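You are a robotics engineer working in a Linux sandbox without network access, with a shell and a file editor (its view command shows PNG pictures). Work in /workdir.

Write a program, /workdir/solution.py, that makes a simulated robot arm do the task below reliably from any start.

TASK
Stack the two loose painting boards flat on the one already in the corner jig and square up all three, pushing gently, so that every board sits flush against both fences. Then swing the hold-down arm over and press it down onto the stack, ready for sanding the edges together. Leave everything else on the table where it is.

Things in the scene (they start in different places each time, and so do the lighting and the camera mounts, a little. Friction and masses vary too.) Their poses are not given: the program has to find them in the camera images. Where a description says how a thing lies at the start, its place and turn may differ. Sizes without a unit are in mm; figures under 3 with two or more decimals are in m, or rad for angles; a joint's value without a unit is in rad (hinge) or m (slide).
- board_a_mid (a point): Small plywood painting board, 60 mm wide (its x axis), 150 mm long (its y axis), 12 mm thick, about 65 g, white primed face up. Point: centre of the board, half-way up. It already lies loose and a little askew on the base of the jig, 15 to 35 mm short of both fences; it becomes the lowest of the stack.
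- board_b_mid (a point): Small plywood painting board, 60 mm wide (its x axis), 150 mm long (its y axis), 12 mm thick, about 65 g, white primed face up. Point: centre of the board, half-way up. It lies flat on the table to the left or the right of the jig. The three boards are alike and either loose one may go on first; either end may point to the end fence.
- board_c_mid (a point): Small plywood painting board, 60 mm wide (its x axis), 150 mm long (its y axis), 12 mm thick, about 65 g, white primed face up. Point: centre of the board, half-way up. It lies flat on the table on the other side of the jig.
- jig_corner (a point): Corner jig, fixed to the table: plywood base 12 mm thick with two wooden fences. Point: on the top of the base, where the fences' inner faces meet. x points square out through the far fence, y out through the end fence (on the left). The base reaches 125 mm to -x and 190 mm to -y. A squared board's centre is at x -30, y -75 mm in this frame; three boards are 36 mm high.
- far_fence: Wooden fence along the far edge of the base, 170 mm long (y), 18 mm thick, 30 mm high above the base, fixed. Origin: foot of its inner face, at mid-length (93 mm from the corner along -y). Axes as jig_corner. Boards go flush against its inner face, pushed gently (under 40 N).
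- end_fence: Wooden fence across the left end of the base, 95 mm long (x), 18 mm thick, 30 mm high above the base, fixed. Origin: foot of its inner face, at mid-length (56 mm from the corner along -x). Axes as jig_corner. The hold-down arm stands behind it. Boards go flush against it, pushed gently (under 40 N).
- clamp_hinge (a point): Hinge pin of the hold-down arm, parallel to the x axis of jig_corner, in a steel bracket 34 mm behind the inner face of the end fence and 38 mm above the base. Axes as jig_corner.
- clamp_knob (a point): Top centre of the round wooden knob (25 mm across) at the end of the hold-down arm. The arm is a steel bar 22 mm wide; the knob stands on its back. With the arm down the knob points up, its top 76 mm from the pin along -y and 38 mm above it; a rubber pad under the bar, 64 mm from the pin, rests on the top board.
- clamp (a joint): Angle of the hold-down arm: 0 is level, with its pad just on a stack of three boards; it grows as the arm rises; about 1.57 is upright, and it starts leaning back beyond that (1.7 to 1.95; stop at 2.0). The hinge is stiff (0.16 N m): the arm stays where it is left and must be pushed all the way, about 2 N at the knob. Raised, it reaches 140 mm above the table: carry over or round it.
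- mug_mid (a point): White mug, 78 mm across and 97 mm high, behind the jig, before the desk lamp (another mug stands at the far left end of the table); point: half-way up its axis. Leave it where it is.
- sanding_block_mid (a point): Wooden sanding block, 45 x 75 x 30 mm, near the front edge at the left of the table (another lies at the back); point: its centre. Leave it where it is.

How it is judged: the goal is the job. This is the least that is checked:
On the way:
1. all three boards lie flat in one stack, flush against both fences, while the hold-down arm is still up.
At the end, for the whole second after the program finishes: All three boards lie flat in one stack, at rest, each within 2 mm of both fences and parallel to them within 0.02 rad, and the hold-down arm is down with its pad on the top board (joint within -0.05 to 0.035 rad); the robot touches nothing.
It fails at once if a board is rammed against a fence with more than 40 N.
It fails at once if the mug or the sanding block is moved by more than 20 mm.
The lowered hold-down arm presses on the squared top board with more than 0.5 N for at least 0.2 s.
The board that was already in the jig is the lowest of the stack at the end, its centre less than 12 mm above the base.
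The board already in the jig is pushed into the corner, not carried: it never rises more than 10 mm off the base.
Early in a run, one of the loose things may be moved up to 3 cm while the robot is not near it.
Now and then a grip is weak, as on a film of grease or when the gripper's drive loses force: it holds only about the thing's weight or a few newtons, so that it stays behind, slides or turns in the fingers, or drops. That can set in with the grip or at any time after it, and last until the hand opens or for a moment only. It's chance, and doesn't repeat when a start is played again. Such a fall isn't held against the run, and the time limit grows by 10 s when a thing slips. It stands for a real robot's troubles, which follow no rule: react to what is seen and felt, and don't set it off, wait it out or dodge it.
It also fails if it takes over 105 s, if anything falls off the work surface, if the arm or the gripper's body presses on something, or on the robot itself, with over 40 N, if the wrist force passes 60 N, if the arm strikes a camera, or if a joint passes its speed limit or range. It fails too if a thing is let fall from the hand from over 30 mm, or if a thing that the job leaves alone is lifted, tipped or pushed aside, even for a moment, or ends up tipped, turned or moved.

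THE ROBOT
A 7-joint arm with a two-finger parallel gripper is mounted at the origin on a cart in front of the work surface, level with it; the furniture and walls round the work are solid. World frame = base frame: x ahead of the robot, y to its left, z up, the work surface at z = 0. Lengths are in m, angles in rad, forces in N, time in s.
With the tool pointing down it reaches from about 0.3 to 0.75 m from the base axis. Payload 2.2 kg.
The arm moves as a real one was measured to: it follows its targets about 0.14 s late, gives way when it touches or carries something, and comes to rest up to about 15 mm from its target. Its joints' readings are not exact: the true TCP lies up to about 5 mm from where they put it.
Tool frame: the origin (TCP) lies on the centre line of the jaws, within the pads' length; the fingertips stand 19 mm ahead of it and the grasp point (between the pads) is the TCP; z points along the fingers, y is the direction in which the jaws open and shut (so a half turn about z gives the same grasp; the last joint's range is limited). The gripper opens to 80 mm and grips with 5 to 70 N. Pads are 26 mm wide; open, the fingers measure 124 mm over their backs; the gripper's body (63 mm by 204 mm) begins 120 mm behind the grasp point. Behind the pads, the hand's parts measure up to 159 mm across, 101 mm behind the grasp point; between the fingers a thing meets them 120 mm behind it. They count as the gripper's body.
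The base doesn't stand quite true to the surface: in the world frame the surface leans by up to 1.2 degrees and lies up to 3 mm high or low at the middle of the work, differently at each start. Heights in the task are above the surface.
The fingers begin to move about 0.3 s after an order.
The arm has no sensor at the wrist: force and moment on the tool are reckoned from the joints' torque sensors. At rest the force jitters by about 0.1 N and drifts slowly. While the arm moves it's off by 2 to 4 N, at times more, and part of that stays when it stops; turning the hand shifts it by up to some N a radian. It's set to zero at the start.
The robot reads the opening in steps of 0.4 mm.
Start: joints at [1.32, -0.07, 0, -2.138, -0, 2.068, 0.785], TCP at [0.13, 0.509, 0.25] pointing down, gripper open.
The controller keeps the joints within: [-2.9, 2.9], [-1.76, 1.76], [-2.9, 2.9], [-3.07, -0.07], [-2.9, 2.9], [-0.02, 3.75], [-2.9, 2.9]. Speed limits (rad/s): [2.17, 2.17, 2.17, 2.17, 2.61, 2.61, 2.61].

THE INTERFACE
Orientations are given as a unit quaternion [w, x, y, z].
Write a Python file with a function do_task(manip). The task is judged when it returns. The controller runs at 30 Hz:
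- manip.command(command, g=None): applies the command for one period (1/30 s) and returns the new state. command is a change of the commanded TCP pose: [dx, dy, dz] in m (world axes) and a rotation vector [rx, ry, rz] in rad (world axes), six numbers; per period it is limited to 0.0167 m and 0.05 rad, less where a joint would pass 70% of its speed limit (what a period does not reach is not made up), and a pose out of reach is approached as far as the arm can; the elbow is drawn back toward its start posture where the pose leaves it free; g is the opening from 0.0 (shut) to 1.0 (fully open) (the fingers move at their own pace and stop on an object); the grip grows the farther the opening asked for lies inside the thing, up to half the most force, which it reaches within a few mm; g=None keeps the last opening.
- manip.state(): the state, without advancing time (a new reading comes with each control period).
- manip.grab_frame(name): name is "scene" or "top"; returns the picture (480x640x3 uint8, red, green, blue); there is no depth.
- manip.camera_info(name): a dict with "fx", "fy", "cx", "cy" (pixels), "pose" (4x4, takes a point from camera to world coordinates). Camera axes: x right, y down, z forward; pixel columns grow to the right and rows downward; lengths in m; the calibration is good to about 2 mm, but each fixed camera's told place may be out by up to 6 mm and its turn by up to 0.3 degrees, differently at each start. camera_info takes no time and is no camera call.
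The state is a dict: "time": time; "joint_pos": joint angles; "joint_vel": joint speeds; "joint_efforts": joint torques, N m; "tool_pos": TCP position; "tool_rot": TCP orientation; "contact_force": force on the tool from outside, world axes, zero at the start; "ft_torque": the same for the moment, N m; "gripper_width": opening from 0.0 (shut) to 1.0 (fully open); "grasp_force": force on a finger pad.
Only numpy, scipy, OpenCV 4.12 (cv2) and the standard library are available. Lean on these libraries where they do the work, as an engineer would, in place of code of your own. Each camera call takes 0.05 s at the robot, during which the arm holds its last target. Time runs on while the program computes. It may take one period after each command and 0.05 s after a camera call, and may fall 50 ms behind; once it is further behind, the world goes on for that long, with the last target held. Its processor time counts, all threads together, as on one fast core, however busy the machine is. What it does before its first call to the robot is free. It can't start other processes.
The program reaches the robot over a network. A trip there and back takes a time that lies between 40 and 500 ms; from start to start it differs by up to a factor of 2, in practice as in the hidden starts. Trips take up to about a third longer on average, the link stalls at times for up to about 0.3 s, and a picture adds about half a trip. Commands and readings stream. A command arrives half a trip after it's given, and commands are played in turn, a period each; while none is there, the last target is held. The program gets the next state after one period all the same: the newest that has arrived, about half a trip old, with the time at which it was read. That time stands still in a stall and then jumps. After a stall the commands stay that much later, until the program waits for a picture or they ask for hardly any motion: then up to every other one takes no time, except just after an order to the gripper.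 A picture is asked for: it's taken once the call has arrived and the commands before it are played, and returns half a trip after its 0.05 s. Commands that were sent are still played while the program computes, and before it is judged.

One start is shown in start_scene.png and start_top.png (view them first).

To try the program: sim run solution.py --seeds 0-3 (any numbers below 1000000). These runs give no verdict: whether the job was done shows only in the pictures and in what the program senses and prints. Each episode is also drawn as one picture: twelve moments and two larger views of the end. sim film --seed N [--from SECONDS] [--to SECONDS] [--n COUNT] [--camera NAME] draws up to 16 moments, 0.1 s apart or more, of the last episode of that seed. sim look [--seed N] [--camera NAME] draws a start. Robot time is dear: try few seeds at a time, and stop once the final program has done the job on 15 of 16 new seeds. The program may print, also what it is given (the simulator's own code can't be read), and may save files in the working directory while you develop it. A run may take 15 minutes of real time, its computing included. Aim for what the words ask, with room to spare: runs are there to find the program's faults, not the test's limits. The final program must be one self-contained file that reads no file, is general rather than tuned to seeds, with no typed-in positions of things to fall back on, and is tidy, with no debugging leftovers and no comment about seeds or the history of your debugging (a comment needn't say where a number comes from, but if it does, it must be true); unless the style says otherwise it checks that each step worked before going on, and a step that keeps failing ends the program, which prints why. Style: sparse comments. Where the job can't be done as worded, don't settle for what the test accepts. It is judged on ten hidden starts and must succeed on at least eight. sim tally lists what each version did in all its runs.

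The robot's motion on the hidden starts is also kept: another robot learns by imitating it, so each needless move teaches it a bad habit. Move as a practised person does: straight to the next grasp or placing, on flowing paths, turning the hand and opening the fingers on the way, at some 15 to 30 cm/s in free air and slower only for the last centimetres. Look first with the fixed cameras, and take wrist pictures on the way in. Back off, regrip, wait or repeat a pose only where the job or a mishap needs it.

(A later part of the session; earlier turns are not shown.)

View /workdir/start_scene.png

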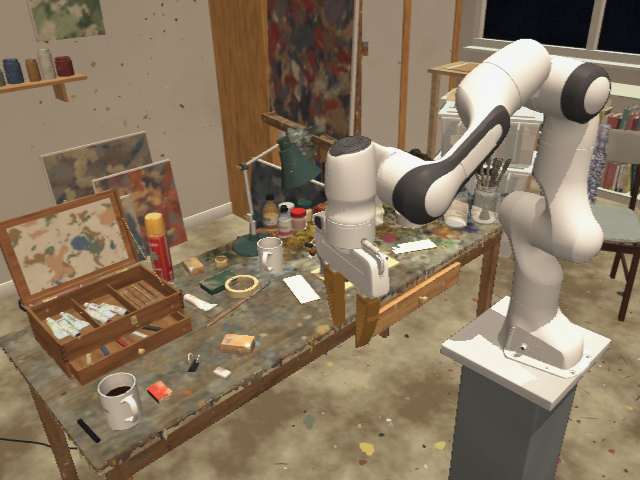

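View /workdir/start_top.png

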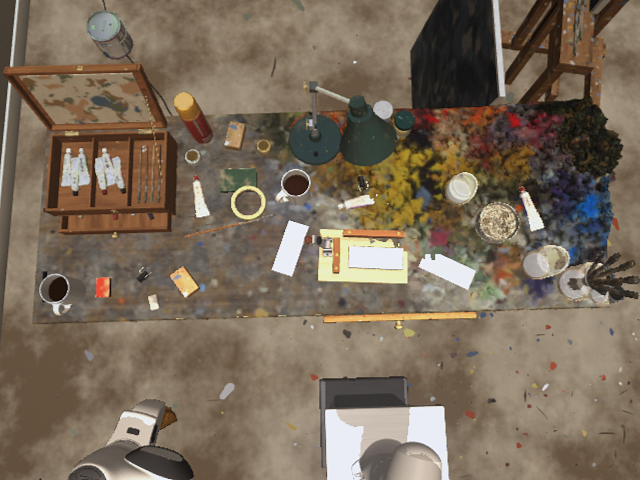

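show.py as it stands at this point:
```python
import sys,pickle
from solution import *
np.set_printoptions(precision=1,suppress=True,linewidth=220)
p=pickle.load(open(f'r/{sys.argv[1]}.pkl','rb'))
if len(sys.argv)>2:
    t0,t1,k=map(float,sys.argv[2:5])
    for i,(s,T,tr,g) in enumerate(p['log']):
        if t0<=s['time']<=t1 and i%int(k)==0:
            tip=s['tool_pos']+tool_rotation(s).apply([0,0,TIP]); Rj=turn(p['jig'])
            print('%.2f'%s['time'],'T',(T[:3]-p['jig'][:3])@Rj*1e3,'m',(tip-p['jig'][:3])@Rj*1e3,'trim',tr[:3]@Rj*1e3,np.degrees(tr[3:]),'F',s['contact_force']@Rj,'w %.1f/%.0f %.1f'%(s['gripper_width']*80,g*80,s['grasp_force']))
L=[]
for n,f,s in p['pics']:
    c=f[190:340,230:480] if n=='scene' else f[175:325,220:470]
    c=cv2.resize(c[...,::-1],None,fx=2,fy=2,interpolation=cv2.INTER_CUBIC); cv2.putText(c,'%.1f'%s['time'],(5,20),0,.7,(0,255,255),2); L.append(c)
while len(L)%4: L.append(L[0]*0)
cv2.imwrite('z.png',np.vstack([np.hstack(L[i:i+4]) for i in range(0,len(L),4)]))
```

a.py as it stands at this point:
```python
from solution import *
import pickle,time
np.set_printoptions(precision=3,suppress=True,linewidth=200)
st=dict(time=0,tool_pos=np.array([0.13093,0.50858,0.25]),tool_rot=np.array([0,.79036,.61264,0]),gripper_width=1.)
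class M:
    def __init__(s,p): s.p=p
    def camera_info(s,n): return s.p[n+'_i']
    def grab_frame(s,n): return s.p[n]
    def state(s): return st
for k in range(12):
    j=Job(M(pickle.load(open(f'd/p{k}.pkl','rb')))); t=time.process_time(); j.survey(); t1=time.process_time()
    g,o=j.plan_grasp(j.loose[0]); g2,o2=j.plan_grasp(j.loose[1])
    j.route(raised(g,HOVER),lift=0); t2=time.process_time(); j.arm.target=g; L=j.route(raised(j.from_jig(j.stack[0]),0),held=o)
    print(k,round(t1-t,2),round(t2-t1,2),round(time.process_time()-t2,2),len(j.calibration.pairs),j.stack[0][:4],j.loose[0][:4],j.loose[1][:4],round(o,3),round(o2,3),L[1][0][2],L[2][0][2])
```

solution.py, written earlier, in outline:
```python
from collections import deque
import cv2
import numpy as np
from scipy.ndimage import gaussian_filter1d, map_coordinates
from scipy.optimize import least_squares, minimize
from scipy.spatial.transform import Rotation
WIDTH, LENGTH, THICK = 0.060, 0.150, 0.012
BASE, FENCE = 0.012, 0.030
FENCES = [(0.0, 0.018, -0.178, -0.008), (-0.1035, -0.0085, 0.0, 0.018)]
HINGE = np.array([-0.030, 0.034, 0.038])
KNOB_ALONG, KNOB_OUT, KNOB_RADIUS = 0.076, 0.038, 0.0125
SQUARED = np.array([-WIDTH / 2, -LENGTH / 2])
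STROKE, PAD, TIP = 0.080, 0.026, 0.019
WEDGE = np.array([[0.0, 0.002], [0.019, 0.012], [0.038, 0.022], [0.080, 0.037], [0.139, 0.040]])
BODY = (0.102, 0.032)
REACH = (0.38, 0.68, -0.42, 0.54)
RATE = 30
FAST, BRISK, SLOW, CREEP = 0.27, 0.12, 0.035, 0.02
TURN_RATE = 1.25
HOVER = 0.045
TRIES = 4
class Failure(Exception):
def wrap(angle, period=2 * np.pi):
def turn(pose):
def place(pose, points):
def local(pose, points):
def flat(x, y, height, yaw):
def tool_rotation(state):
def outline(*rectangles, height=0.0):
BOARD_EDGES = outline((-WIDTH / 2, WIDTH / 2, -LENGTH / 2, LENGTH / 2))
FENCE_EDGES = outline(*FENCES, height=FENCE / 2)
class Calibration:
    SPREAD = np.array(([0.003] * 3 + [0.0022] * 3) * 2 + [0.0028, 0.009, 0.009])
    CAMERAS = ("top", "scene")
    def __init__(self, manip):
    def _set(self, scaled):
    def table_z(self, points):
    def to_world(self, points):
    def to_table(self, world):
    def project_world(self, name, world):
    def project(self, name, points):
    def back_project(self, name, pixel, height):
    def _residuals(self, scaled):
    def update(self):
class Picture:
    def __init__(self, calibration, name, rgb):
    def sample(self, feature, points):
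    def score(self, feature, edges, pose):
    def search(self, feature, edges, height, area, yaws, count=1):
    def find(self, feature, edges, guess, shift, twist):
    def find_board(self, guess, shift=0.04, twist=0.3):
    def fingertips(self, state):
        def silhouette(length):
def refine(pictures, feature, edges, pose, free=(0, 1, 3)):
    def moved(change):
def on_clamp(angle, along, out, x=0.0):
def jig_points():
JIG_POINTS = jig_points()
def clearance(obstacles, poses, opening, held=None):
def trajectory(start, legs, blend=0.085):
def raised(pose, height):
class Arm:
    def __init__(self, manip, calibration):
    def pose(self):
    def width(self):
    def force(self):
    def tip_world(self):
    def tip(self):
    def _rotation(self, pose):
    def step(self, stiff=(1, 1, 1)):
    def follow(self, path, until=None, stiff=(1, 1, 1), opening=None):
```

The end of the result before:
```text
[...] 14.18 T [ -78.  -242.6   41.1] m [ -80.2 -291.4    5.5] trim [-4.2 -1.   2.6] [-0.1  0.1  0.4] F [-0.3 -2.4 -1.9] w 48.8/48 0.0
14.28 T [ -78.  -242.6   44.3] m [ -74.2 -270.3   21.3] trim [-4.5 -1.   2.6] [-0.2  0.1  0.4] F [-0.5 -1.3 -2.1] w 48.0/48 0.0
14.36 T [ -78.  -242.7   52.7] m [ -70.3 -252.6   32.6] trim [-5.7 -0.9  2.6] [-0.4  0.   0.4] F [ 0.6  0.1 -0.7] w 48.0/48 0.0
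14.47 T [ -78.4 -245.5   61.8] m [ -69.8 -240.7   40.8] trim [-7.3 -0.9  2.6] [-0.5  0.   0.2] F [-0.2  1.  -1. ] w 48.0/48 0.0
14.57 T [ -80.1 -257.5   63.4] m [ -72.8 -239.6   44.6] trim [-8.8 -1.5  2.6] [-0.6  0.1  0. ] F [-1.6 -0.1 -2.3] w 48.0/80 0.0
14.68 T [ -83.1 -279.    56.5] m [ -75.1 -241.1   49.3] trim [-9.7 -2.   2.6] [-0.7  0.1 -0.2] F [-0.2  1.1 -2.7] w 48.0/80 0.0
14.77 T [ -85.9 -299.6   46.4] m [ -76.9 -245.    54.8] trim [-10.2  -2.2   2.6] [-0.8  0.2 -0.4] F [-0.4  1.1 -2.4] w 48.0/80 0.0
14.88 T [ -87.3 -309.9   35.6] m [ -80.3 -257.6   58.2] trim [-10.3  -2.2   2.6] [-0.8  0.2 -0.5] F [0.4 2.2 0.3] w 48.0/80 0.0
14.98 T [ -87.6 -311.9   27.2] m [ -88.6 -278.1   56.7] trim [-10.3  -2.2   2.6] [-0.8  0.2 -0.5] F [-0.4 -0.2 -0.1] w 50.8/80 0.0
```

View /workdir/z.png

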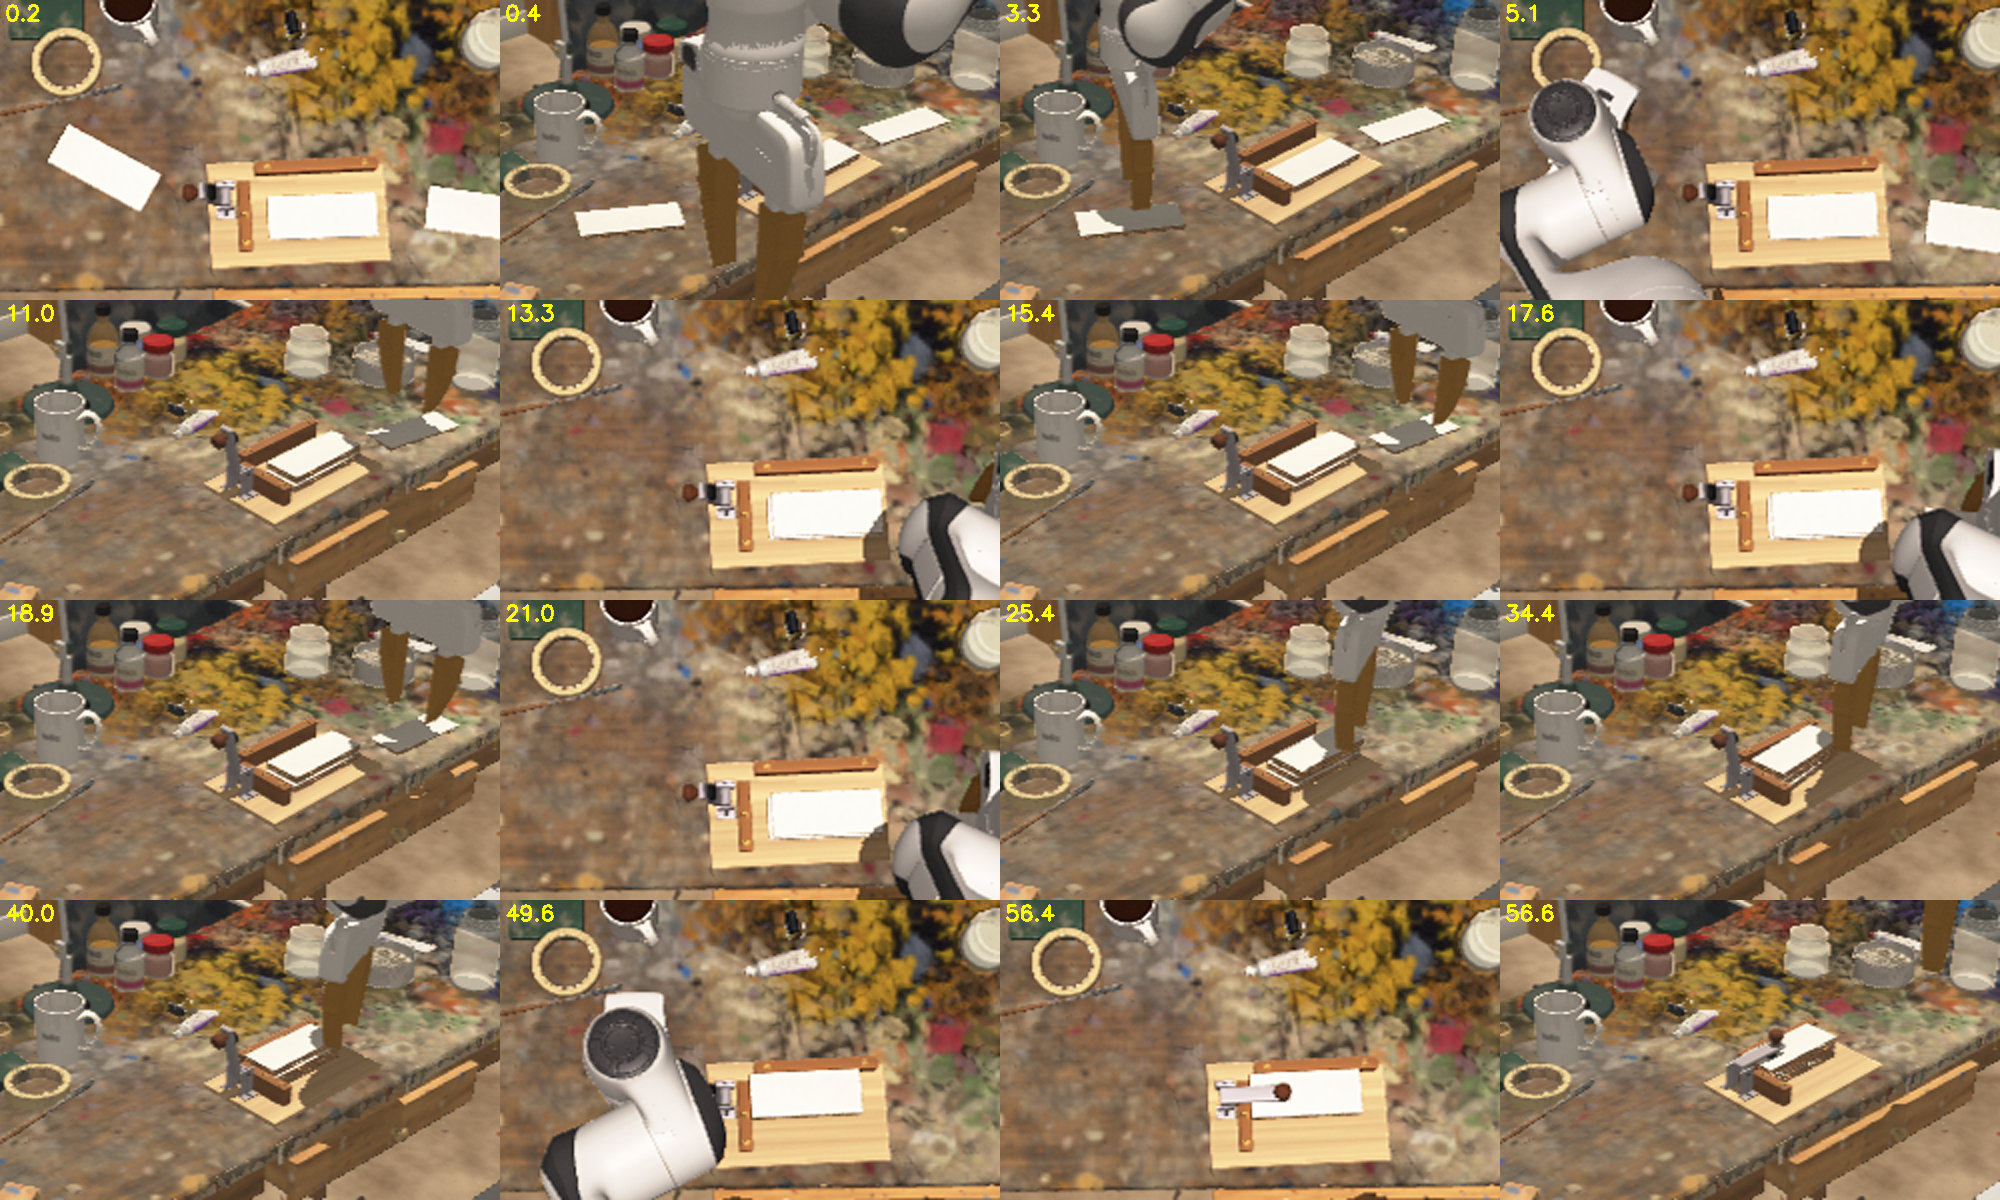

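```bash
cd /workdir; cat > ident.py <<'E'
import pickle,sys
from solution import *
np.set_printoptions(precision=3,suppress=True,linewidth=220)
DH=[(0,.333,0),(0,0,-np.pi/2),(0,.316,np.pi/2),(.0825,0,np.pi/2),(-.0825,.384,-np.pi/2),(0,0,np.pi/2),(.088,0,np.pi/2)]
def frames(q):
    T=np.eye(4);L=[]
    for (a,d,al),t in zip(DH,q):
        ca,sa,c,s=np.cos(al),np.sin(al),np.cos(t),np.sin(t)
        T=T@np.array([[c,-s,0,a],[s*ca,c*ca,-sa,-d*sa],[s*sa,c*sa,ca,d*ca],[0,0,0,1]]);L.append(T)
    return np.array(L)
def jac(F,p): return np.vstack([np.cross(F[:,:3,2],p-F[:,:3,3]).T,F[:,:3,2].T])
p=pickle.load(open('r/0.3405.pkl','rb')); log=p['log']
s=log[0][0];F=frames(s['joint_pos']);print(np.linalg.inv(F[-1])@np.r_[s['tool_pos'],1])
t=np.array([l[0]['time'] for l in log]); q=np.array([l[0]['joint_pos'] for l in log]); qd=np.array([l[0]['joint_vel'] for l in log])
tip=np.array([l[0]['tool_pos']+tool_rotation(l[0]).apply([0,0,TIP]) for l in log])
cmd=np.array([l[1][:3]+l[2][:3] for l in log]); cmd=np.vstack([cmd[:1],np.array([l[1][:3] for l in log])[1:]+np.array([l[2][:3] for l in log])[:-1]])
f=np.array([l[0]['contact_force'] for l in log])
Fs=[frames(x) for x in q]; Jt=np.array([jac(F,x) for F,x in zip(Fs,tip)]); Jf=np.array([jac(F,F[-1,:3,3]+.107*F[-1,:3,2]) for F in Fs])
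ts=gaussian_filter1d(t,.7); qdd=np.gradient(gaussian_filter1d(qd,1,axis=0),axis=0)*30
ok=((t<4.4)|((t>5.6)&(t<12.5))|((t>13.8)&(t<16.7))|((t>18)&(t<20.2))|((t>21.5)&(t<25.3))|((t>47.3)&(t<50)))&(np.abs(qd).max(1)>.04)
for _,_,s in p['pics']: ok&=~((t>s['time']-.1)&(t<s['time']+.5))
def model(x):
    Kq=np.array([40,30,50,25,35,25,10.])*x[1]; Dq=np.array([4,6,5,5,3,2,1.])*x[2:9]
    K=np.diag(Kq)+np.einsum('nij,i,nik->njk',Jf,np.repeat([400*x[9],15*x[10]],3),Jf)
    D=np.diag(Dq)+np.einsum('nij,i,nik->njk',Jf,np.repeat([37*x[11],2*x[12]],3),Jf)
    tau=np.einsum('nij,nj->ni',D,qd)+x[13:20]*np.tanh(qd/.02)+x[20]*np.einsum('nij,nik,nk->nj',Jf[:,:3],Jf[:,:3],qdd)
    return np.einsum('nij,nj->ni',Jt[:,:3],np.linalg.solve(K,tau[...,None])[...,0])
def res(x):
    c=np.column_stack([np.interp(ts-x[0],ts,cmd[:,i]) for i in range(3)])
    return (c-tip-model(x))[ok]*1e3
x0=np.r_[.17,np.ones(12),np.ones(7)*.5,5]
r=least_squares(lambda x:np.r_[res(x).ravel(),5*(x-x0)[1:20]],x0,loss='soft_l1',f_scale=2)
print(r.x, res(r.x).std(0), np.median(np.abs(res(r.x)),0), ok.sum())
for d in np.arange(.26,.42,.02):
    c=np.column_stack([np.interp(ts-d,ts,cmd[:,i]) for i in range(3)]);print(round(d,2),((c-tip)[ok]*1e3).std(0))
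print(np.diff(t)[np.diff(t)>.06])
E
python3 ident.py; python3 show.py 0.3405 21 33 4
```

```text
[-0.    -0.     0.293  1.   ]
[ 0.249  0.009  0.008  0.013 -0.028  0.008  0.016  0.006  2.189  0.017  0.     0.009  0.002  0.023  0.014  0.018  0.018  0.008  0.002 -0.175  0.03 ] [1.979 3.727 3.354] [1.667 1.316 3.312] 527
0.26 [6.975 8.209 9.645]
0.28 [6.132 6.501 8.066]
0.3 [5.574 5.425 6.588]
0.32 [5.394 5.4   5.289]
0.34 [5.634 6.43  4.369]
0.36 [6.242 8.129 4.077]
0.38 [ 7.112 10.148  4.532]
0.4 [ 8.17  12.335  5.561]
[0.333 0.292 0.1   0.358 0.092 0.375 0.292 0.317 0.317 0.3   0.3   0.067 0.317 0.292 0.075 0.317]
21.12 T [ -98.7 -303.1  -19.3] m [ -95.8 -304.8  -18.4] trim [ 2.9 -5.7  2.8] [-0.   0.1  1. ] F [-0.7  0.1 -2.2] w 55.5/48 35.0
21.27 T [ -98.7 -303.1  -17.3] m [ -96.  -304.8  -18.4] trim [ 2.1 -5.2  2.6] [0.1 0.2 1. ] F [-0.8 -0.1 -1.6] w 55.5/48 33.4
21.38 T [ -98.4 -301.3   -7.1] m [ -96.  -304.8  -18.4] trim [ 1.3 -4.7  2.6] [0.1 0.2 0.9] F [-0.4 -0.3 -1.3] w 55.9/48 29.9
21.51 T [ -95.6 -286.5    9.7] m [ -96.4 -304.7  -18.3] trim [ 0.9 -4.3  2.6] [0.2 0.3 0.8] F [-0.4 -0.3 -1.8] w 55.9/48 29.9
21.66 T [ -90.4 -258.    28. ] m [ -96.7 -303.   -15.8] trim [ 0.9 -4.   2.6] [0.2 0.3 0.8] F [-0.9 -1.5 -3.3] w 55.9/48 29.9
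21.79 T [ -84.7 -226.8   44.2] m [ -93.6 -293.5   -4.9] trim [ 0.9 -4.   2.6] [0.1 0.2 0.8] F [-0.7 -2.  -2.5] w 55.9/48 29.9
21.92 T [ -78.5 -193.1   51. ] m [ -85.2 -273.1   12.9] trim [ 0.9 -4.   2.6] [-0.   0.   0.8] F [-0.8 -2.2 -2.6] w 55.9/48 29.9
22.05 T [ -72.  -157.9   51. ] m [ -74.2 -240.7   33.6] trim [ 0.9 -4.   2.6] [-0.3 -0.1  0.8] F [-0.  -1.4 -1.5] w 55.9/48 29.9
22.19 T [ -65.7 -123.7   46.3] m [ -66.1 -200.7   47.4] trim [ 0.5 -3.9  2.6] [-0.6 -0.1  0.8] F [-0.1 -1.3 -0.1] w 55.9/48 29.9
22.32 T [ -61.4 -100.4   38.7] m [ -62.8 -162.9   49.7] trim [ 0.  -3.9  2.6] [-0.8 -0.1  0.8] F [-0.7 -0.4 -1.2] w 55.9/48 29.9
22.46 T [-60.5 -95.1  30.9] m [ -62.4 -128.2   47.4] trim [-0.  -3.9  2.6] [-1.  -0.1  0.8] F [-1.  -0.1 -2. ] w 55.9/48 29.9
22.59 T [-60.5 -95.   24.5] m [ -62.1 -102.8   44.3] trim [-0.  -3.9  2.6] [-1.  -0.2  0.5] F [-0.6  0.1 -2. ] w 55.9/48 29.9
22.73 T [-60.5 -95.   19.7] m [-62.  -93.3  38.2] trim [-0.  -3.9  2.6] [-1.  -0.2  0.2] F [-0.1  0.1 -0.5] w 55.9/48 29.9
22.86 T [-60.5 -95.   16.8] m [-62.1 -94.3  30.6] trim [ 0.1 -4.4  2.6] [-0.9 -0.3 -0.2] F [ 0.4  0.4 -1.4] w 55.9/48 29.9
22.99 T [-60.5 -95.   16.3] m [-62.  -97.6  24.1] trim [ 0.6 -4.3  2.6] [-0.8 -0.4 -0.5] F [ 0.5 -0.6 -1.1] w 55.9/48 29.9
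23.11 T [-60.5 -95.   16.3] m [-61.9 -99.2  20.4] trim [ 1.  -3.4  2.6] [-0.8 -0.4 -0.7] F [-0.8  0.5  0.6] w 55.9/69 29.9
23.26 T [-60.5 -95.   16.3] m [-61.7 -99.2  19.9] trim [ 1.4 -2.2  2.6] [-0.7 -0.5 -0.8] F [-0.8  0.2  1.8] w 55.9/69 29.9
23.39 T [-60.5 -95.   16.3] m [-61.6 -99.1  19.9] trim [ 1.7 -1.   2.6] [-0.7 -0.6 -0.8] F [-1.  -0.7  1.9] w 55.9/69 29.9
23.52 T [-60.5 -95.   16.3] m [-61.1 -98.7  19.9] trim [2.  0.1 2.6] [-0.6 -0.6 -0.8] F [-0.2  0.2 -1.2] w 60.7/69 0.0
23.65 T [-60.5 -95.   16.6] m [-60.1 -97.3  20.2] trim [2.1 1.  2.1] [-0.5 -0.6 -0.8] F [ 0.2 -0.3 -1.2] w 68.2/69 0.0
23.78 T [-60.5 -95.   22.1] m [-59.6 -95.9  20.3] trim [1.9 1.5 1.4] [-0.4 -0.6 -0.8] F [-0.9 -0.2 -0.9] w 69.0/69 0.0
23.93 T [-60.7 -95.4  35. ] m [-59.5 -95.3  20.3] trim [1.7 1.6 1.4] [-0.3 -0.5 -0.8] F [-0.9 -0.4 -0.5] w 69.0/69 0.0
24.04 T [-63.3 -99.   43.4] m [-59.5 -95.3  20.3] trim [1.4 1.6 1.4] [-0.2 -0.5 -0.9] F [-0.9 -0.4 -0.6] w 69.0/80 0.0
24.18 T [ -68.2 -106.    44.5] m [-58.8 -96.2  23.4] trim [1.1 1.6 1.4] [-0.  -0.4 -0.9] F [-1.7  0.2 -1.7] w 69.0/80 0.0
24.32 T [ -73.6 -113.5   44.4] m [-59.  -99.8  31.9] trim [0.6 1.7 1.4] [ 0.1 -0.3 -0.9] F [-0.4  0.9 -1.3] w 69.0/80 0.0
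24.47 T [ -79.  -121.1   44.3] m [ -59.8 -106.9   38.6] trim [0.1 1.7 1.5] [ 0.3 -0.1 -0.9] F [ 0.6 -0.2 -1.6] w 71.8/80 0.0
24.59 T [ -84.4 -128.6   44.2] m [ -63.5 -114.6   39.7] trim [-0.5  1.7  2.4] [ 0.4  0.  -0.9] F [ 1.2  0.5 -0.6] w 79.3/80 0.0
24.73 T [ -89.8 -136.2   44.1] m [ -70.  -122.7   38.5] trim [-1.1  1.7  3.7] [ 0.5  0.1 -0.9] F [ 0.2 -0.2 -1.9] w 80.1/80 0.0
24.86 T [ -94.9 -143.4   44. ] m [ -76.3 -130.3   37.9] trim [-1.4  1.7  5.4] [ 0.5  0.1 -0.9] F [ 0.7  0.7 -1.8] w 80.1/80 0.0
24.99 T [ -97.9 -147.7   44. ] m [ -81.9 -137.4   38.9] trim [-1.5  1.7  7. ] [ 0.6  0.1 -0.9] F [ 0.5  0.7 -1.6] w 80.1/80 0.0
25.12 T [ -98.4 -148.3   43.9] m [ -87.2 -143.8   40.7] trim [-1.6  1.7  8.3] [ 0.6  0.  -0.9] F [ 0.4 -0.4 -1.3] w 80.1/80 0.0
25.52 T [ -98.6 -148.3   43. ] m [ -93.  -148.5   45.4] trim [-1.6  1.8  8.3] [ 0.6 -0.  -0.9] F [ 0.5 -1.  -2. ] w 80.1/80 0.0
25.65 T [-100.2 -148.3   35.4] m [ -93.2 -148.4   45.3] trim [-2.   1.8  8. ] [ 0.6 -0.1 -0.9] F [ 0.4 -1.  -1.9] w 80.1/80 0.0
25.79 T [-103.2 -148.3   21.2] m [ -94.2 -148.3   44.7] trim [-3.2  1.8  7.6] [ 0.6 -0.1 -0.9] F [ 0.9 -1.  -1.2] w 80.1/80 0.0
25.93 T [-105.  -148.4    9.1] m [ -97.8 -147.7   41.5] trim [-4.   1.7  7.6] [ 0.5 -0.3 -1. ] F [ 1.3 -1.3 -0. ] w 80.1/80 0.0
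26.06 T [-105.3 -148.4    1.1] m [-103.3 -147.1   33.7] trim [-4.   1.5  7.6] [ 0.5 -0.3 -1.1] F [ 0.8 -1.2 -0.9] w 80.1/80 0.0
26.19 T [-105.3 -148.4   -2.6] m [-105.8 -147.2   24.4] trim [-3.9  1.2  7.6] [ 0.4 -0.3 -1.2] F [-1.2 -1.3  8.7] w 80.1/80 4.9
26.32 T [-105.3 -148.4   -3.1] m [-104.5 -147.7   22.9] trim [-3.9  0.9  7.1] [ 0.4 -0.2 -1.2] F [-3.9 -0.6 10.5] w 80.1/80 5.8
26.46 T [-104.8 -148.1   -3.1] m [-104.4 -147.9   22.7] trim [-3.9  0.9  5. ] [ 0.4  0.1 -1.3] F [-3.7 -0.6 11. ] w 80.1/80 5.8
26.59 T [-102.3 -146.5   -3. ] m [-104.5 -147.9   22.6] trim [-3.9  0.9  2.9] [ 0.5  0.4 -1.3] F [-3.3 -0.6 11.3] w 80.1/80 5.9
26.73 T [ -98.4 -144.2   -3. ] m [-107.4 -147.9   16.9] trim [-3.9  0.9  0.8] [ 0.5  0.6 -1.3] F [-0.2 -2.3 -0.6] w 80.1/80 0.0
26.86 T [ -94.4 -141.7   -2.9] m [-111.1 -147.7    6.1] trim [-3.9  0.9 -1.3] [ 0.5  0.7 -1.2] F [ 0.6 -2.2  0.1] w 80.1/80 0.4
26.99 T [ -90.4 -139.3   -2.9] m [-110.8 -147.3    0.1] trim [-3.9  0.9 -3. ] [ 0.4  0.5 -1.2] F [ 0.1 -2.1  0. ] w 80.1/80 0.5
27.12 T [ -86.4 -136.9   -2.9] m [-107.1 -146.    -2.1] trim [-3.9  0.9 -3.6] [ 0.4  0.3 -1.1] F [-0.7 -2.3 -0.3] w 80.1/80 0.4
27.24 T [ -82.4 -134.4   -2.8] m [-103.5 -144.1   -3. ] trim [-3.9  0.9 -3.7] [ 0.4  0.1 -1.1] F [-1.3 -2.7 -0.6] w 80.1/80 0.5
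27.39 T [ -78.5 -132.    -2.8] m [ -99.2 -142.    -3.7] trim [-3.9  0.9 -3.6] [ 0.4 -0.1 -1. ] F [-1.5 -2.8 -1.2] w 80.1/80 0.5
27.52 T [ -74.5 -129.6   -2.7] m [ -95.4 -140.    -4. ] trim [-3.9  0.9 -3.3] [ 0.3 -0.3 -0.9] F [-2.3 -2.6 -1.5] w 80.1/80 0.5
27.66 T [ -70.5 -127.2   -2.7] m [ -91.4 -137.5   -3.8] trim [-3.9  0.9 -3. ] [ 0.3 -0.4 -0.9] F [-1.4 -3.4 -1.6] w 80.1/80 0.4
27.80 T [ -66.5 -124.7   -2.7] m [ -87.2 -134.5   -3.7] trim [-3.9  0.9 -2.7] [ 0.3 -0.4 -0.8] F [-1.6 -3.4 -1.9] w 80.1/80 0.4
27.92 T [ -62.7 -122.6   -2.6] m [ -83.5 -131.9   -3.6] trim [-3.9  0.9 -2.5] [ 0.2 -0.4 -0.8] F [-1.2 -3.3 -0.5] w 80.1/80 0.3
28.06 T [ -59.5 -121.6   -2.6] m [ -78.8 -128.9   -3.6] trim [-3.9  0.9 -2.3] [ 0.2 -0.4 -0.7] F [-2.1 -2.4 -1.6] w 80.1/80 0.3
28.19 T [ -56.8 -121.6   -2.6] m [ -74.7 -127.2   -3.6] trim [-3.9  0.9 -2. ] [ 0.1 -0.3 -0.7] F [-3.  -4.9  0.1] w 80.1/80 2.1
28.32 T [ -54.1 -121.5   -2.6] m [ -74.2 -127.2   -3.9] trim [-3.9  0.9 -1.7] [ 0.1 -0.2 -0.7] F [-3.7 -5.   0.6] w 80.1/80 2.3
28.46 T [ -51.5 -121.5   -2.6] m [ -73.8 -127.1   -3.8] trim [-3.9  0.9 -1.4] [-0.  -0.1 -0.6] F [-3.5 -3.9 -0.7] w 80.1/80 2.1
28.59 T [ -48.8 -121.5   -2.6] m [ -72.1 -126.9   -3.9] trim [-3.9  0.9 -1. ] [-0.1 -0.2 -0.6] F [-3.9 -3.7 -0.3] w 80.1/80 2.4
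28.73 T [ -46.1 -121.5   -2.6] m [ -70.2 -126.5   -3.9] trim [-3.9  0.9 -0.6] [-0.2 -0.3 -0.5] F [-4.2 -3.5 -0.5] w 80.1/80 2.3
28.86 T [ -43.5 -121.5   -2.6] m [ -69.3 -126.2   -4. ] trim [-3.9  0.9 -0.3] [-0.2 -0.4 -0.5] F [-5.8 -4.1  0.6] w 80.1/80 3.4
28.99 T [ -40.8 -121.5   -2.5] m [ -69.1 -126.3   -3.9] trim [-3.9  0.9  0.1] [-0.3 -0.6 -0.5] F [-6.3 -3.9  0.4] w 80.1/80 3.5
29.13 T [ -38.1 -121.5   -2.5] m [ -68.8 -126.2   -3.9] trim [-3.9  0.9  0.5] [-0.4 -0.8 -0.6] F [-7.7 -3.6  0.9] w 80.1/80 4.0
29.25 T [ -35.5 -121.5   -2.5] m [ -68.5 -126.2   -4. ] trim [-3.9  0.9  0.9] [-0.4 -1.1 -0.7] F [-8.7 -3.8  1. ] w 80.1/80 4.4
29.39 T [ -32.8 -121.5   -2.5] m [ -68.2 -126.2   -3.9] trim [-3.9  0.9  1.3] [-0.5 -1.4 -0.8] F [-9.6 -4.   1.7] w 80.1/80 4.8
29.52 T [ -30.1 -121.5   -2.5] m [ -66.2 -125.4   -3.6] trim [-3.9  0.9  1.6] [-0.5 -1.7 -0.9] F [-6.6 -3.3 -1.1] w 80.1/80 3.8
29.67 T [ -28.4 -121.5   -2.5] m [ -64.8 -124.9   -3.9] trim [-3.9  0.9  2. ] [-0.5 -2.  -0.9] F [-9.8 -3.5  3.2] w 80.1/80 5.7
29.79 T [ -29.  -121.3   -2.5] m [ -64.2 -124.8   -3.8] trim [-3.9  0.9  2.3] [-0.5 -2.2 -1. ] F [-9.3 -3.3  1.3] w 80.1/80 5.1
29.93 T [ -31.8 -120.6   -2.5] m [ -64.  -124.7   -4. ] trim [-3.9  0.9  2.7] [-0.5 -2.5 -1. ] F [-9.7 -3.3  2.2] w 80.1/80 5.3
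30.07 T [ -36.2 -119.4   -2.5] m [ -63.9 -124.7   -3.9] trim [-3.9  0.9  3.1] [-0.5 -2.7 -1. ] F [-9.8 -3.6  2.4] w 80.1/80 5.4
30.19 T [ -40.7 -118.3   -2.5] m [ -63.9 -124.6   -3.9] trim [-3.9  0.9  3.5] [-0.5 -3.  -1.1] F [-9.8 -3.9  2.2] w 80.1/80 5.5
30.32 T [ -45.3 -117.1   -2.5] m [ -63.8 -124.6   -4.4] trim [-3.9  0.9  4. ] [-0.5 -3.2 -1.1] F [-9.8 -4.7  4.6] w 80.1/80 5.8
30.45 T [ -49.8 -115.9   -2.5] m [ -63.8 -124.6   -5.1] trim [-3.9  0.9  4.6] [-0.5 -3.4 -1.1] F [-9.4 -5.2  6.3] w 80.1/80 6.0
30.60 T [ -54.3 -114.7   -2.5] m [ -64.  -124.5   -5.1] trim [-3.9  0.9  5.3] [-0.5 -3.4 -1.1] F [-7.6 -5.4  3.6] w 80.1/80 5.4
30.72 T [ -57.8 -113.2   -2.5] m [ -64.2 -124.3   -5.2] trim [-3.9  0.9  6.1] [-0.4 -3.3 -1.1] F [-6.  -5.7  3.3] w 80.1/80 5.1
30.84 T [ -58.9 -110.9   -2.5] m [ -64.6 -124.1   -5.2] trim [-3.9  0.9  6.8] [-0.4 -3.  -1.1] F [-4.1 -6.1  1.6] w 80.1/80 4.7
30.99 T [ -58.9 -108.3   -2.4] m [ -65.3 -123.7   -5.2] trim [-3.9  0.9  7.4] [-0.3 -2.7 -1. ] F [-2.8 -6.6  0.7] w 80.1/80 4.5
31.12 T [ -58.9 -105.6   -2.4] m [ -65.6 -123.4   -4.9] trim [-3.9  0.9  8.1] [-0.3 -2.3 -0.9] F [-2.5 -7.9 -0.1] w 80.1/80 4.9
31.25 T [ -58.9 -102.9   -2.4] m [ -65.6 -123.2   -4.9] trim [-3.9  0.9  8.8] [-0.2 -1.8 -0.8] F [-2.8 -9.2 -0.2] w 80.1/80 5.5
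31.39 T [ -58.9 -100.3   -2.3] m [ -66.3 -122.9   -4.9] trim [-3.9  0.9  9.5] [-0.1 -1.4 -0.6] F [ -2.3 -10.   -0.5] w 80.1/80 5.6
31.52 T [-58.9 -97.6  -2.3] m [ -67.6 -122.6   -4.6] trim [-3.9  0.9 10.1] [-0.1 -1.  -0.4] F [ -1.9 -10.8  -1.1] w 80.1/80 5.6
31.67 T [-58.9 -95.6  -2.3] m [ -69.2 -122.1   -4.1] trim [-3.9  0.9 10.7] [-0.  -0.7 -0.1] F [ -1.8 -12.6  -1.8] w 80.1/80 5.7
31.79 T [-58.7 -96.1  -2.3] m [ -69.8 -121.9   -3.6] trim [-3.9  0.9 11.1] [ 0.1 -0.5  0.1] F [ -1.7 -13.8  -2. ] w 80.1/80 6.0
31.92 T [-57.4 -98.8  -2.3] m [ -70.  -121.8   -3. ] trim [-3.9  0.9 11.4] [ 0.1 -0.4  0.4] F [ -1.5 -13.6  -2.9] w 80.1/80 6.1
32.06 T [ -55.4 -102.8   -2.4] m [ -69.9 -121.8   -2.3] trim [-3.9  0.9 11.5] [ 0.2 -0.3  0.7] F [ -1.3 -12.4  -3.3] w 80.1/80 6.0
32.20 T [ -53.4 -106.9   -2.4] m [ -69.4 -122.1   -1.4] trim [-3.9  0.9 11.5] [ 0.3 -0.4  1. ] F [ -1.8 -10.9  -3.8] w 80.1/80 5.6
32.32 T [ -52.1 -109.6   -2.4] m [ -68.6 -122.4   -0.5] trim [-3.9  0.9 11.1] [ 0.3 -0.4  1.3] F [ -3.  -10.2  -3.7] w 80.1/80 5.3
32.46 T [ -51.9 -110.1   -2.4] m [ -67.2 -122.9    0.7] trim [-3.9  0.9 10.5] [ 0.4 -0.5  1.5] F [-3.2 -8.9 -3.4] w 80.1/80 4.7
32.59 T [ -51.9 -110.1   -2.4] m [ -65.8 -123.4    1.6] trim [-3.9  0.9  9.5] [ 0.5 -0.5  1.6] F [-3.  -8.7 -3.3] w 80.1/80 4.5
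32.73 T [ -51.9 -110.1   -2.4] m [ -65.2 -123.6    1.9] trim [-3.9  0.9  8.3] [ 0.6 -0.5  1.6] F [-3.  -8.3 -2.6] w 80.1/80 4.4
32.87 T [ -56.5 -114.8   -2.5] m [ -65.2 -123.7    1.9] trim [-3.9  0.9  7.1] [ 0.6 -0.5  1.5] F [-2.6 -8.5 -2.6] w 80.1/80 4.2
32.99 T [ -67.7 -126.    -2.7] m [ -65.2 -123.8    1.9] trim [-3.9  0.9  5.9] [ 0.7 -0.6  1.4] F [-2.3 -7.9 -2.5] w 80.1/80 4.1
```

```bash
cd /workdir; cat > a.py <<'E'
from solution import *
import pickle
np.set_printoptions(precision=3,suppress=True,linewidth=200)
p=pickle.load(open('r/0.3405.pkl','rb'))
class M:
    def camera_info(s,n): return p[n+'_i']
c=Calibration(M()); c._set(p['scaled']); L=[]
for i,g in [(1,0),(4,0),(6,0),(8,0),(4,1),(10,2),(11,2),(15,2)]:
    n,f,s=p['pics'][i]; P=Picture(c,n,f)
    g=flat(.47,-.2,.012,2.984) if g==0 else flat(*place(p['jig'],(-.055,-.09,.012*(g+1))),0.03)
    b,sc=P.find_board(g); print(i,b,local(p['jig'],b[:3]),sc)
    o=c.project(n,g[:3]).astype(int)-[45,32];k=5.5
    z=cv2.resize(f[o[1]:o[1]+64,o[0]:o[0]+90,::-1],None,fx=k,fy=k,interpolation=cv2.INTER_CUBIC)
    w=cv2.resize(P.white[o[1]:o[1]+64,o[0]:o[0]+90],None,fx=k,fy=k,interpolation=cv2.INTER_CUBIC); w=cv2.cvtColor(np.clip((w-5)*40,0,255).astype('u1'),cv2.COLOR_GRAY2BGR)
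    for u in (c.project(n,place(b,BOARD_EDGES[0]))-o+.5)*k: cv2.circle(w,tuple(u.astype(int)),1,(0,0,255),-1)
    L.append(np.vstack([z,w]))
cv2.imwrite('z.png',np.vstack([np.hstack(L[:4]),np.hstack(L[4:])]))
E
python3 a.py
```

View /workdir/z.png

```text
1 [ 0.486 -0.211  0.012  2.985  0.     0.   ] [-0.071 -0.317 -0.   ] 0.8902029991149902
4 [ 0.466 -0.21   0.012  2.977  0.     0.   ] [-0.091 -0.315 -0.   ] 0.6431190967559814
6 [ 0.459 -0.203  0.012  3.037  0.     0.   ] [-0.098 -0.308 -0.   ] 0.6287094950675964
8 [ 0.459 -0.206  0.012  3.102  0.     0.   ] [-0.098 -0.311 -0.   ] 0.5685156583786011
4 [0.489 0.005 0.036 0.038 0.    0.   ] [-0.06  -0.101  0.024] 0.8939552307128906
10 [0.48  0.042 0.048 0.085 0.    0.   ] [-0.069 -0.064  0.036] 0.723063588142395
11 [0.503 0.031 0.048 0.149 0.    0.   ] [-0.046 -0.076  0.036] 0.8891595602035522
15 [0.515 0.033 0.048 0.027 0.    0.   ] [-0.034 -0.074  0.036] 0.8109627962112427
```

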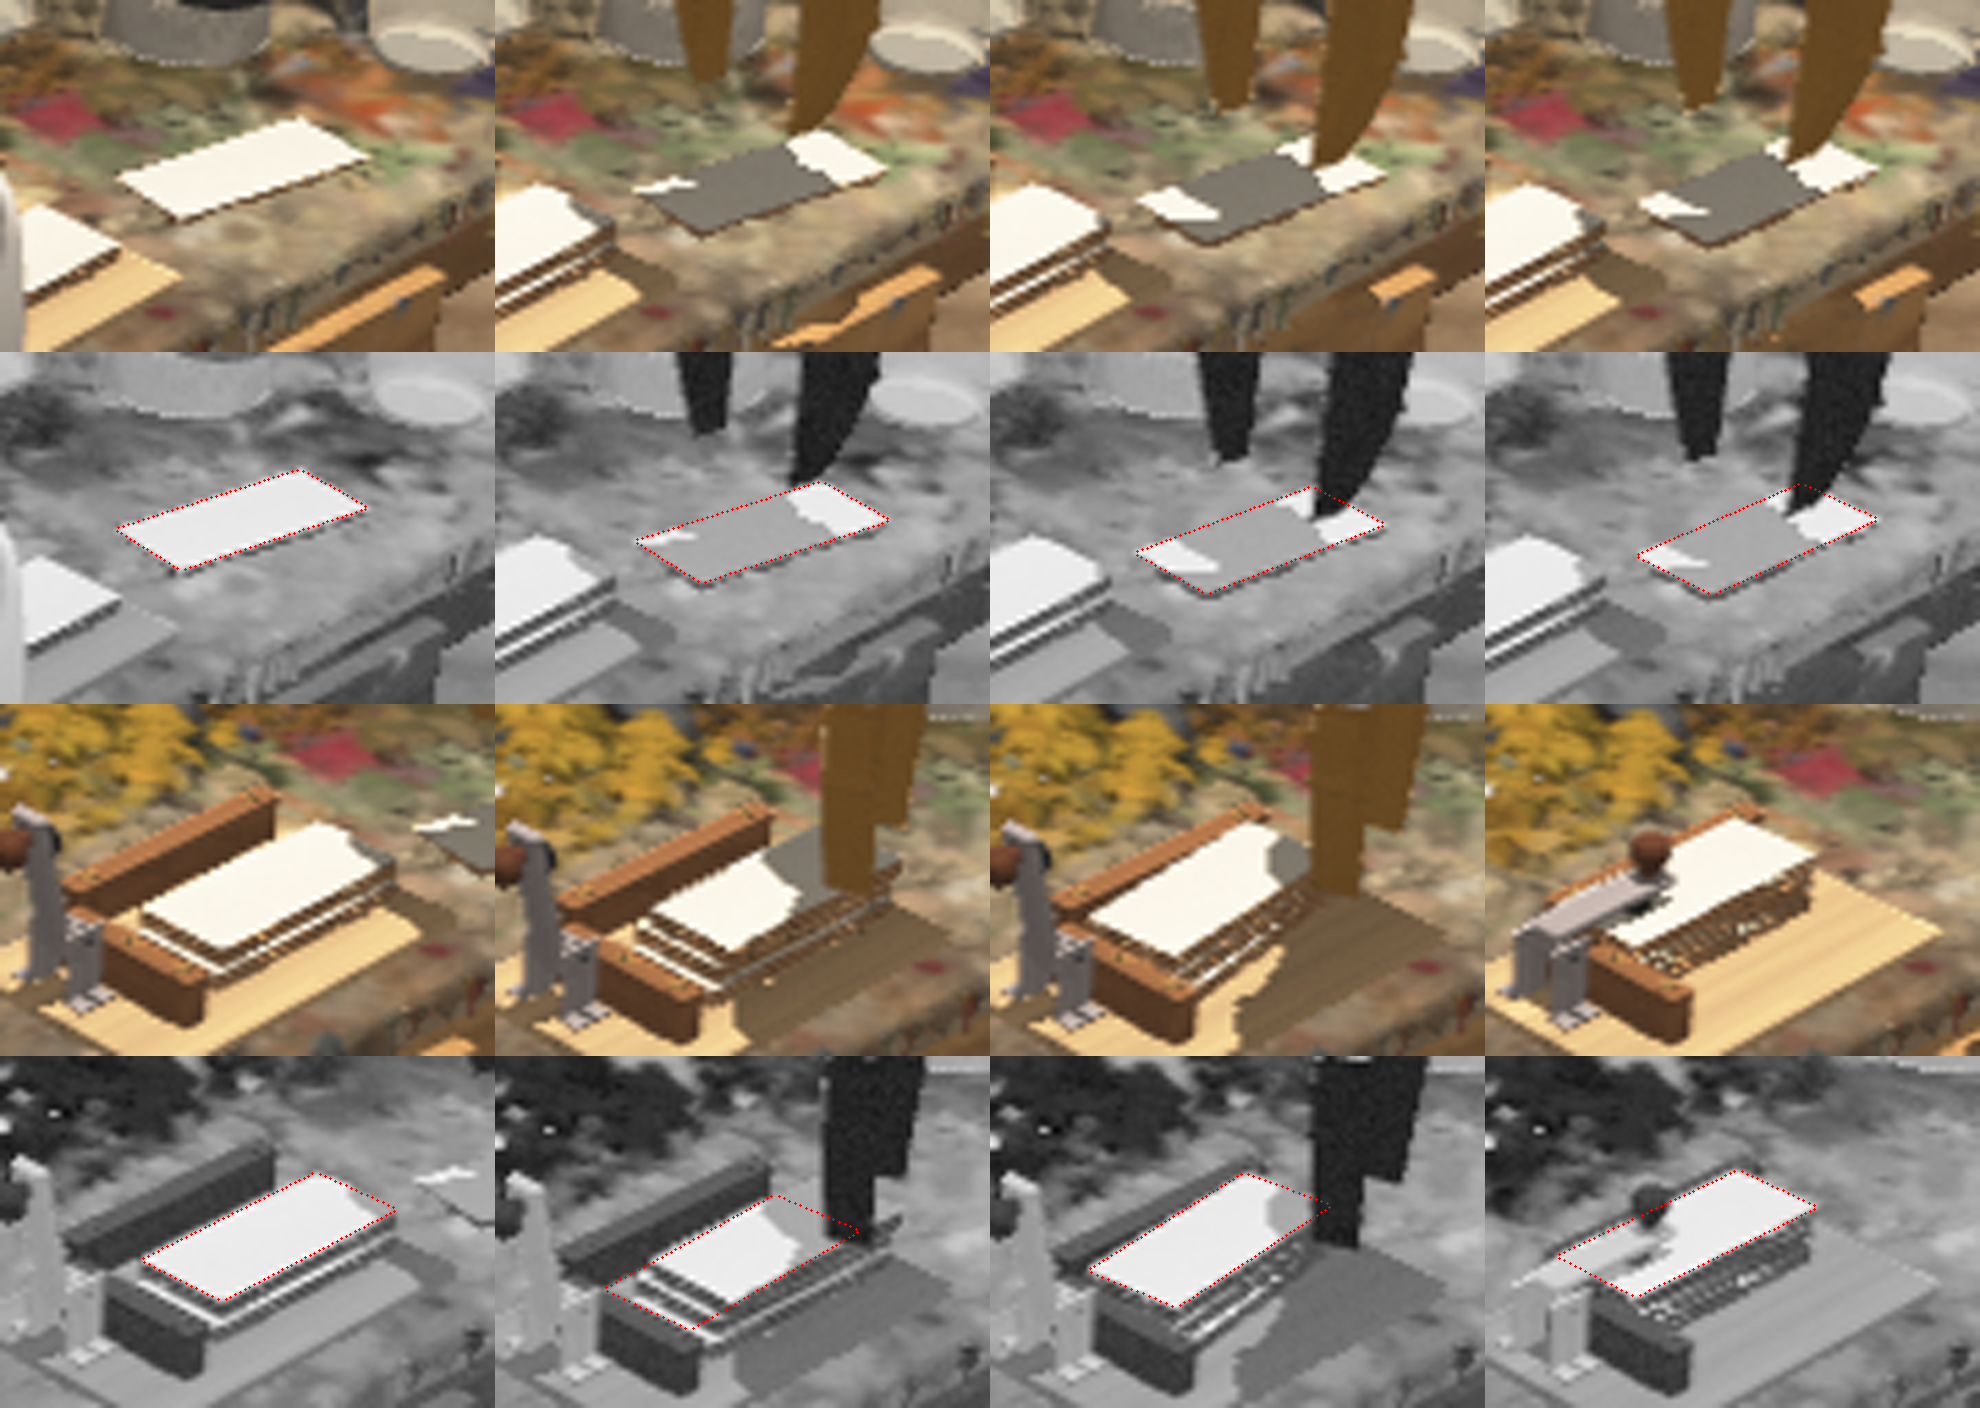

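```bash
cd /workdir; python3 - <<'E'
s=open('ident.py').read()
s=s[:s.index('def model')]+'''
Ts=np.array([l[1] for l in log]); tr=np.array([l[2] for l in log]); tr=np.vstack([tr[:1],tr[:-1]])
base=np.array([[0,1,0],[1,0,0],[0,0,-1.]])
Rm=Rotation.concatenate([tool_rotation(l[0]) for l in log])
pl=(p['scaled']*Calibration.SPREAD)[13:]
for d in (.12,.16,.2,.24,.28):
  for v0 in (.01,.04):
    I=lambda A:np.column_stack([np.interp(ts-d,ts,a) for a in A.T])
    Rc=Rotation.from_rotvec(I(tr[:,3:]))*Rotation.from_rotvec([pl[1],-pl[0],0])*Rotation.from_euler('z',I(Ts[:,3:4]))*Rotation.from_matrix(base)
    e=np.c_[I(cmd)-tip,(Rc*Rm.inv()).as_rotvec()*.2]
    J=Jt*np.array([1,1,1,.2,.2,.2])[:,None]
    X=np.concatenate([J*g[:,None,:] for g in (qd,np.tanh(qd/v0),qdd,qd*0+1)],2)[ok].reshape(-1,28); y=e[ok].ravel()
    w=np.ones(len(y))
    for _ in range(5):
        b=np.linalg.lstsq(np.r_[X*w[:,None],np.eye(28)*.003],np.r_[y*w,np.zeros(28)],rcond=None)[0]; r=y-X@b; w=1/np.sqrt(1+(r/.002)**2)**.5
    print(d,v0,(r.reshape(-1,6)*1e3).std(0),np.median(np.abs(r.reshape(-1,6)),0)*1e3)
    if d in(.16,.2) and v0==.01: print(b.reshape(4,7)*[[1],[1e3],[1],[1e3]])
'''
open('ident2.py','w').write(s)
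E
python3 ident2.py
```

```text
[-0.    -0.     0.293  1.   ]
0.12 0.01 [4.458 5.694 5.421 1.657 1.496 2.328] [2.713 2.197 3.213 1.174 0.921 0.943]
0.12 0.04 [4.472 5.681 5.483 1.683 1.494 2.44 ] [2.728 2.454 3.325 1.145 0.929 1.055]
0.16 0.01 [3.923 5.178 4.725 1.598 1.353 2.093] [2.326 1.772 2.713 1.186 0.888 0.876]
[[  0.115   0.179   0.11    0.186   0.163   0.206   0.128]
 [  4.74    5.282   3.516   3.531  12.397   8.399  16.543]
 [  0.01    0.016   0.01    0.015  -0.001   0.011   0.004]
 [ -2.89  -10.326   1.18   -7.669   8.297   2.006  -7.314]]
0.16 0.04 [3.927 5.159 4.773 1.625 1.352 2.189] [2.318 2.119 2.733 1.2   0.861 1.059]
0.2 0.01 [3.516 4.983 4.375 1.548 1.264 1.991] [2.218 1.695 2.329 1.22  0.825 0.869]
[[  0.076   0.148   0.076   0.155   0.137   0.171   0.088]
 [  4.63    4.847   3.132   3.362  11.67    8.327  16.674]
 [  0.007   0.011   0.003   0.01   -0.004   0.007  -0.001]
 [ -2.619 -10.265   0.8    -7.156   8.518   1.594  -7.669]]
0.2 0.04 [3.518 4.964 4.405 1.569 1.259 2.065] [2.139 1.931 2.477 1.206 0.832 1.015]
0.24 0.01 [3.253 4.909 4.239 1.515 1.232 1.966] [2.062 1.664 2.404 1.208 0.803 0.926]
0.24 0.04 [3.251 4.887 4.258 1.528 1.224 2.015] [2.223 1.87  2.453 1.208 0.832 1.009]
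0.28 0.01 [3.135 4.859 4.205 1.497 1.243 1.965] [2.047 1.699 2.431 1.179 0.859 0.988]
0.28 0.04 [3.126 4.836 4.209 1.508 1.236 1.991] [2.074 1.876 2.467 1.203 0.836 1.039]
```

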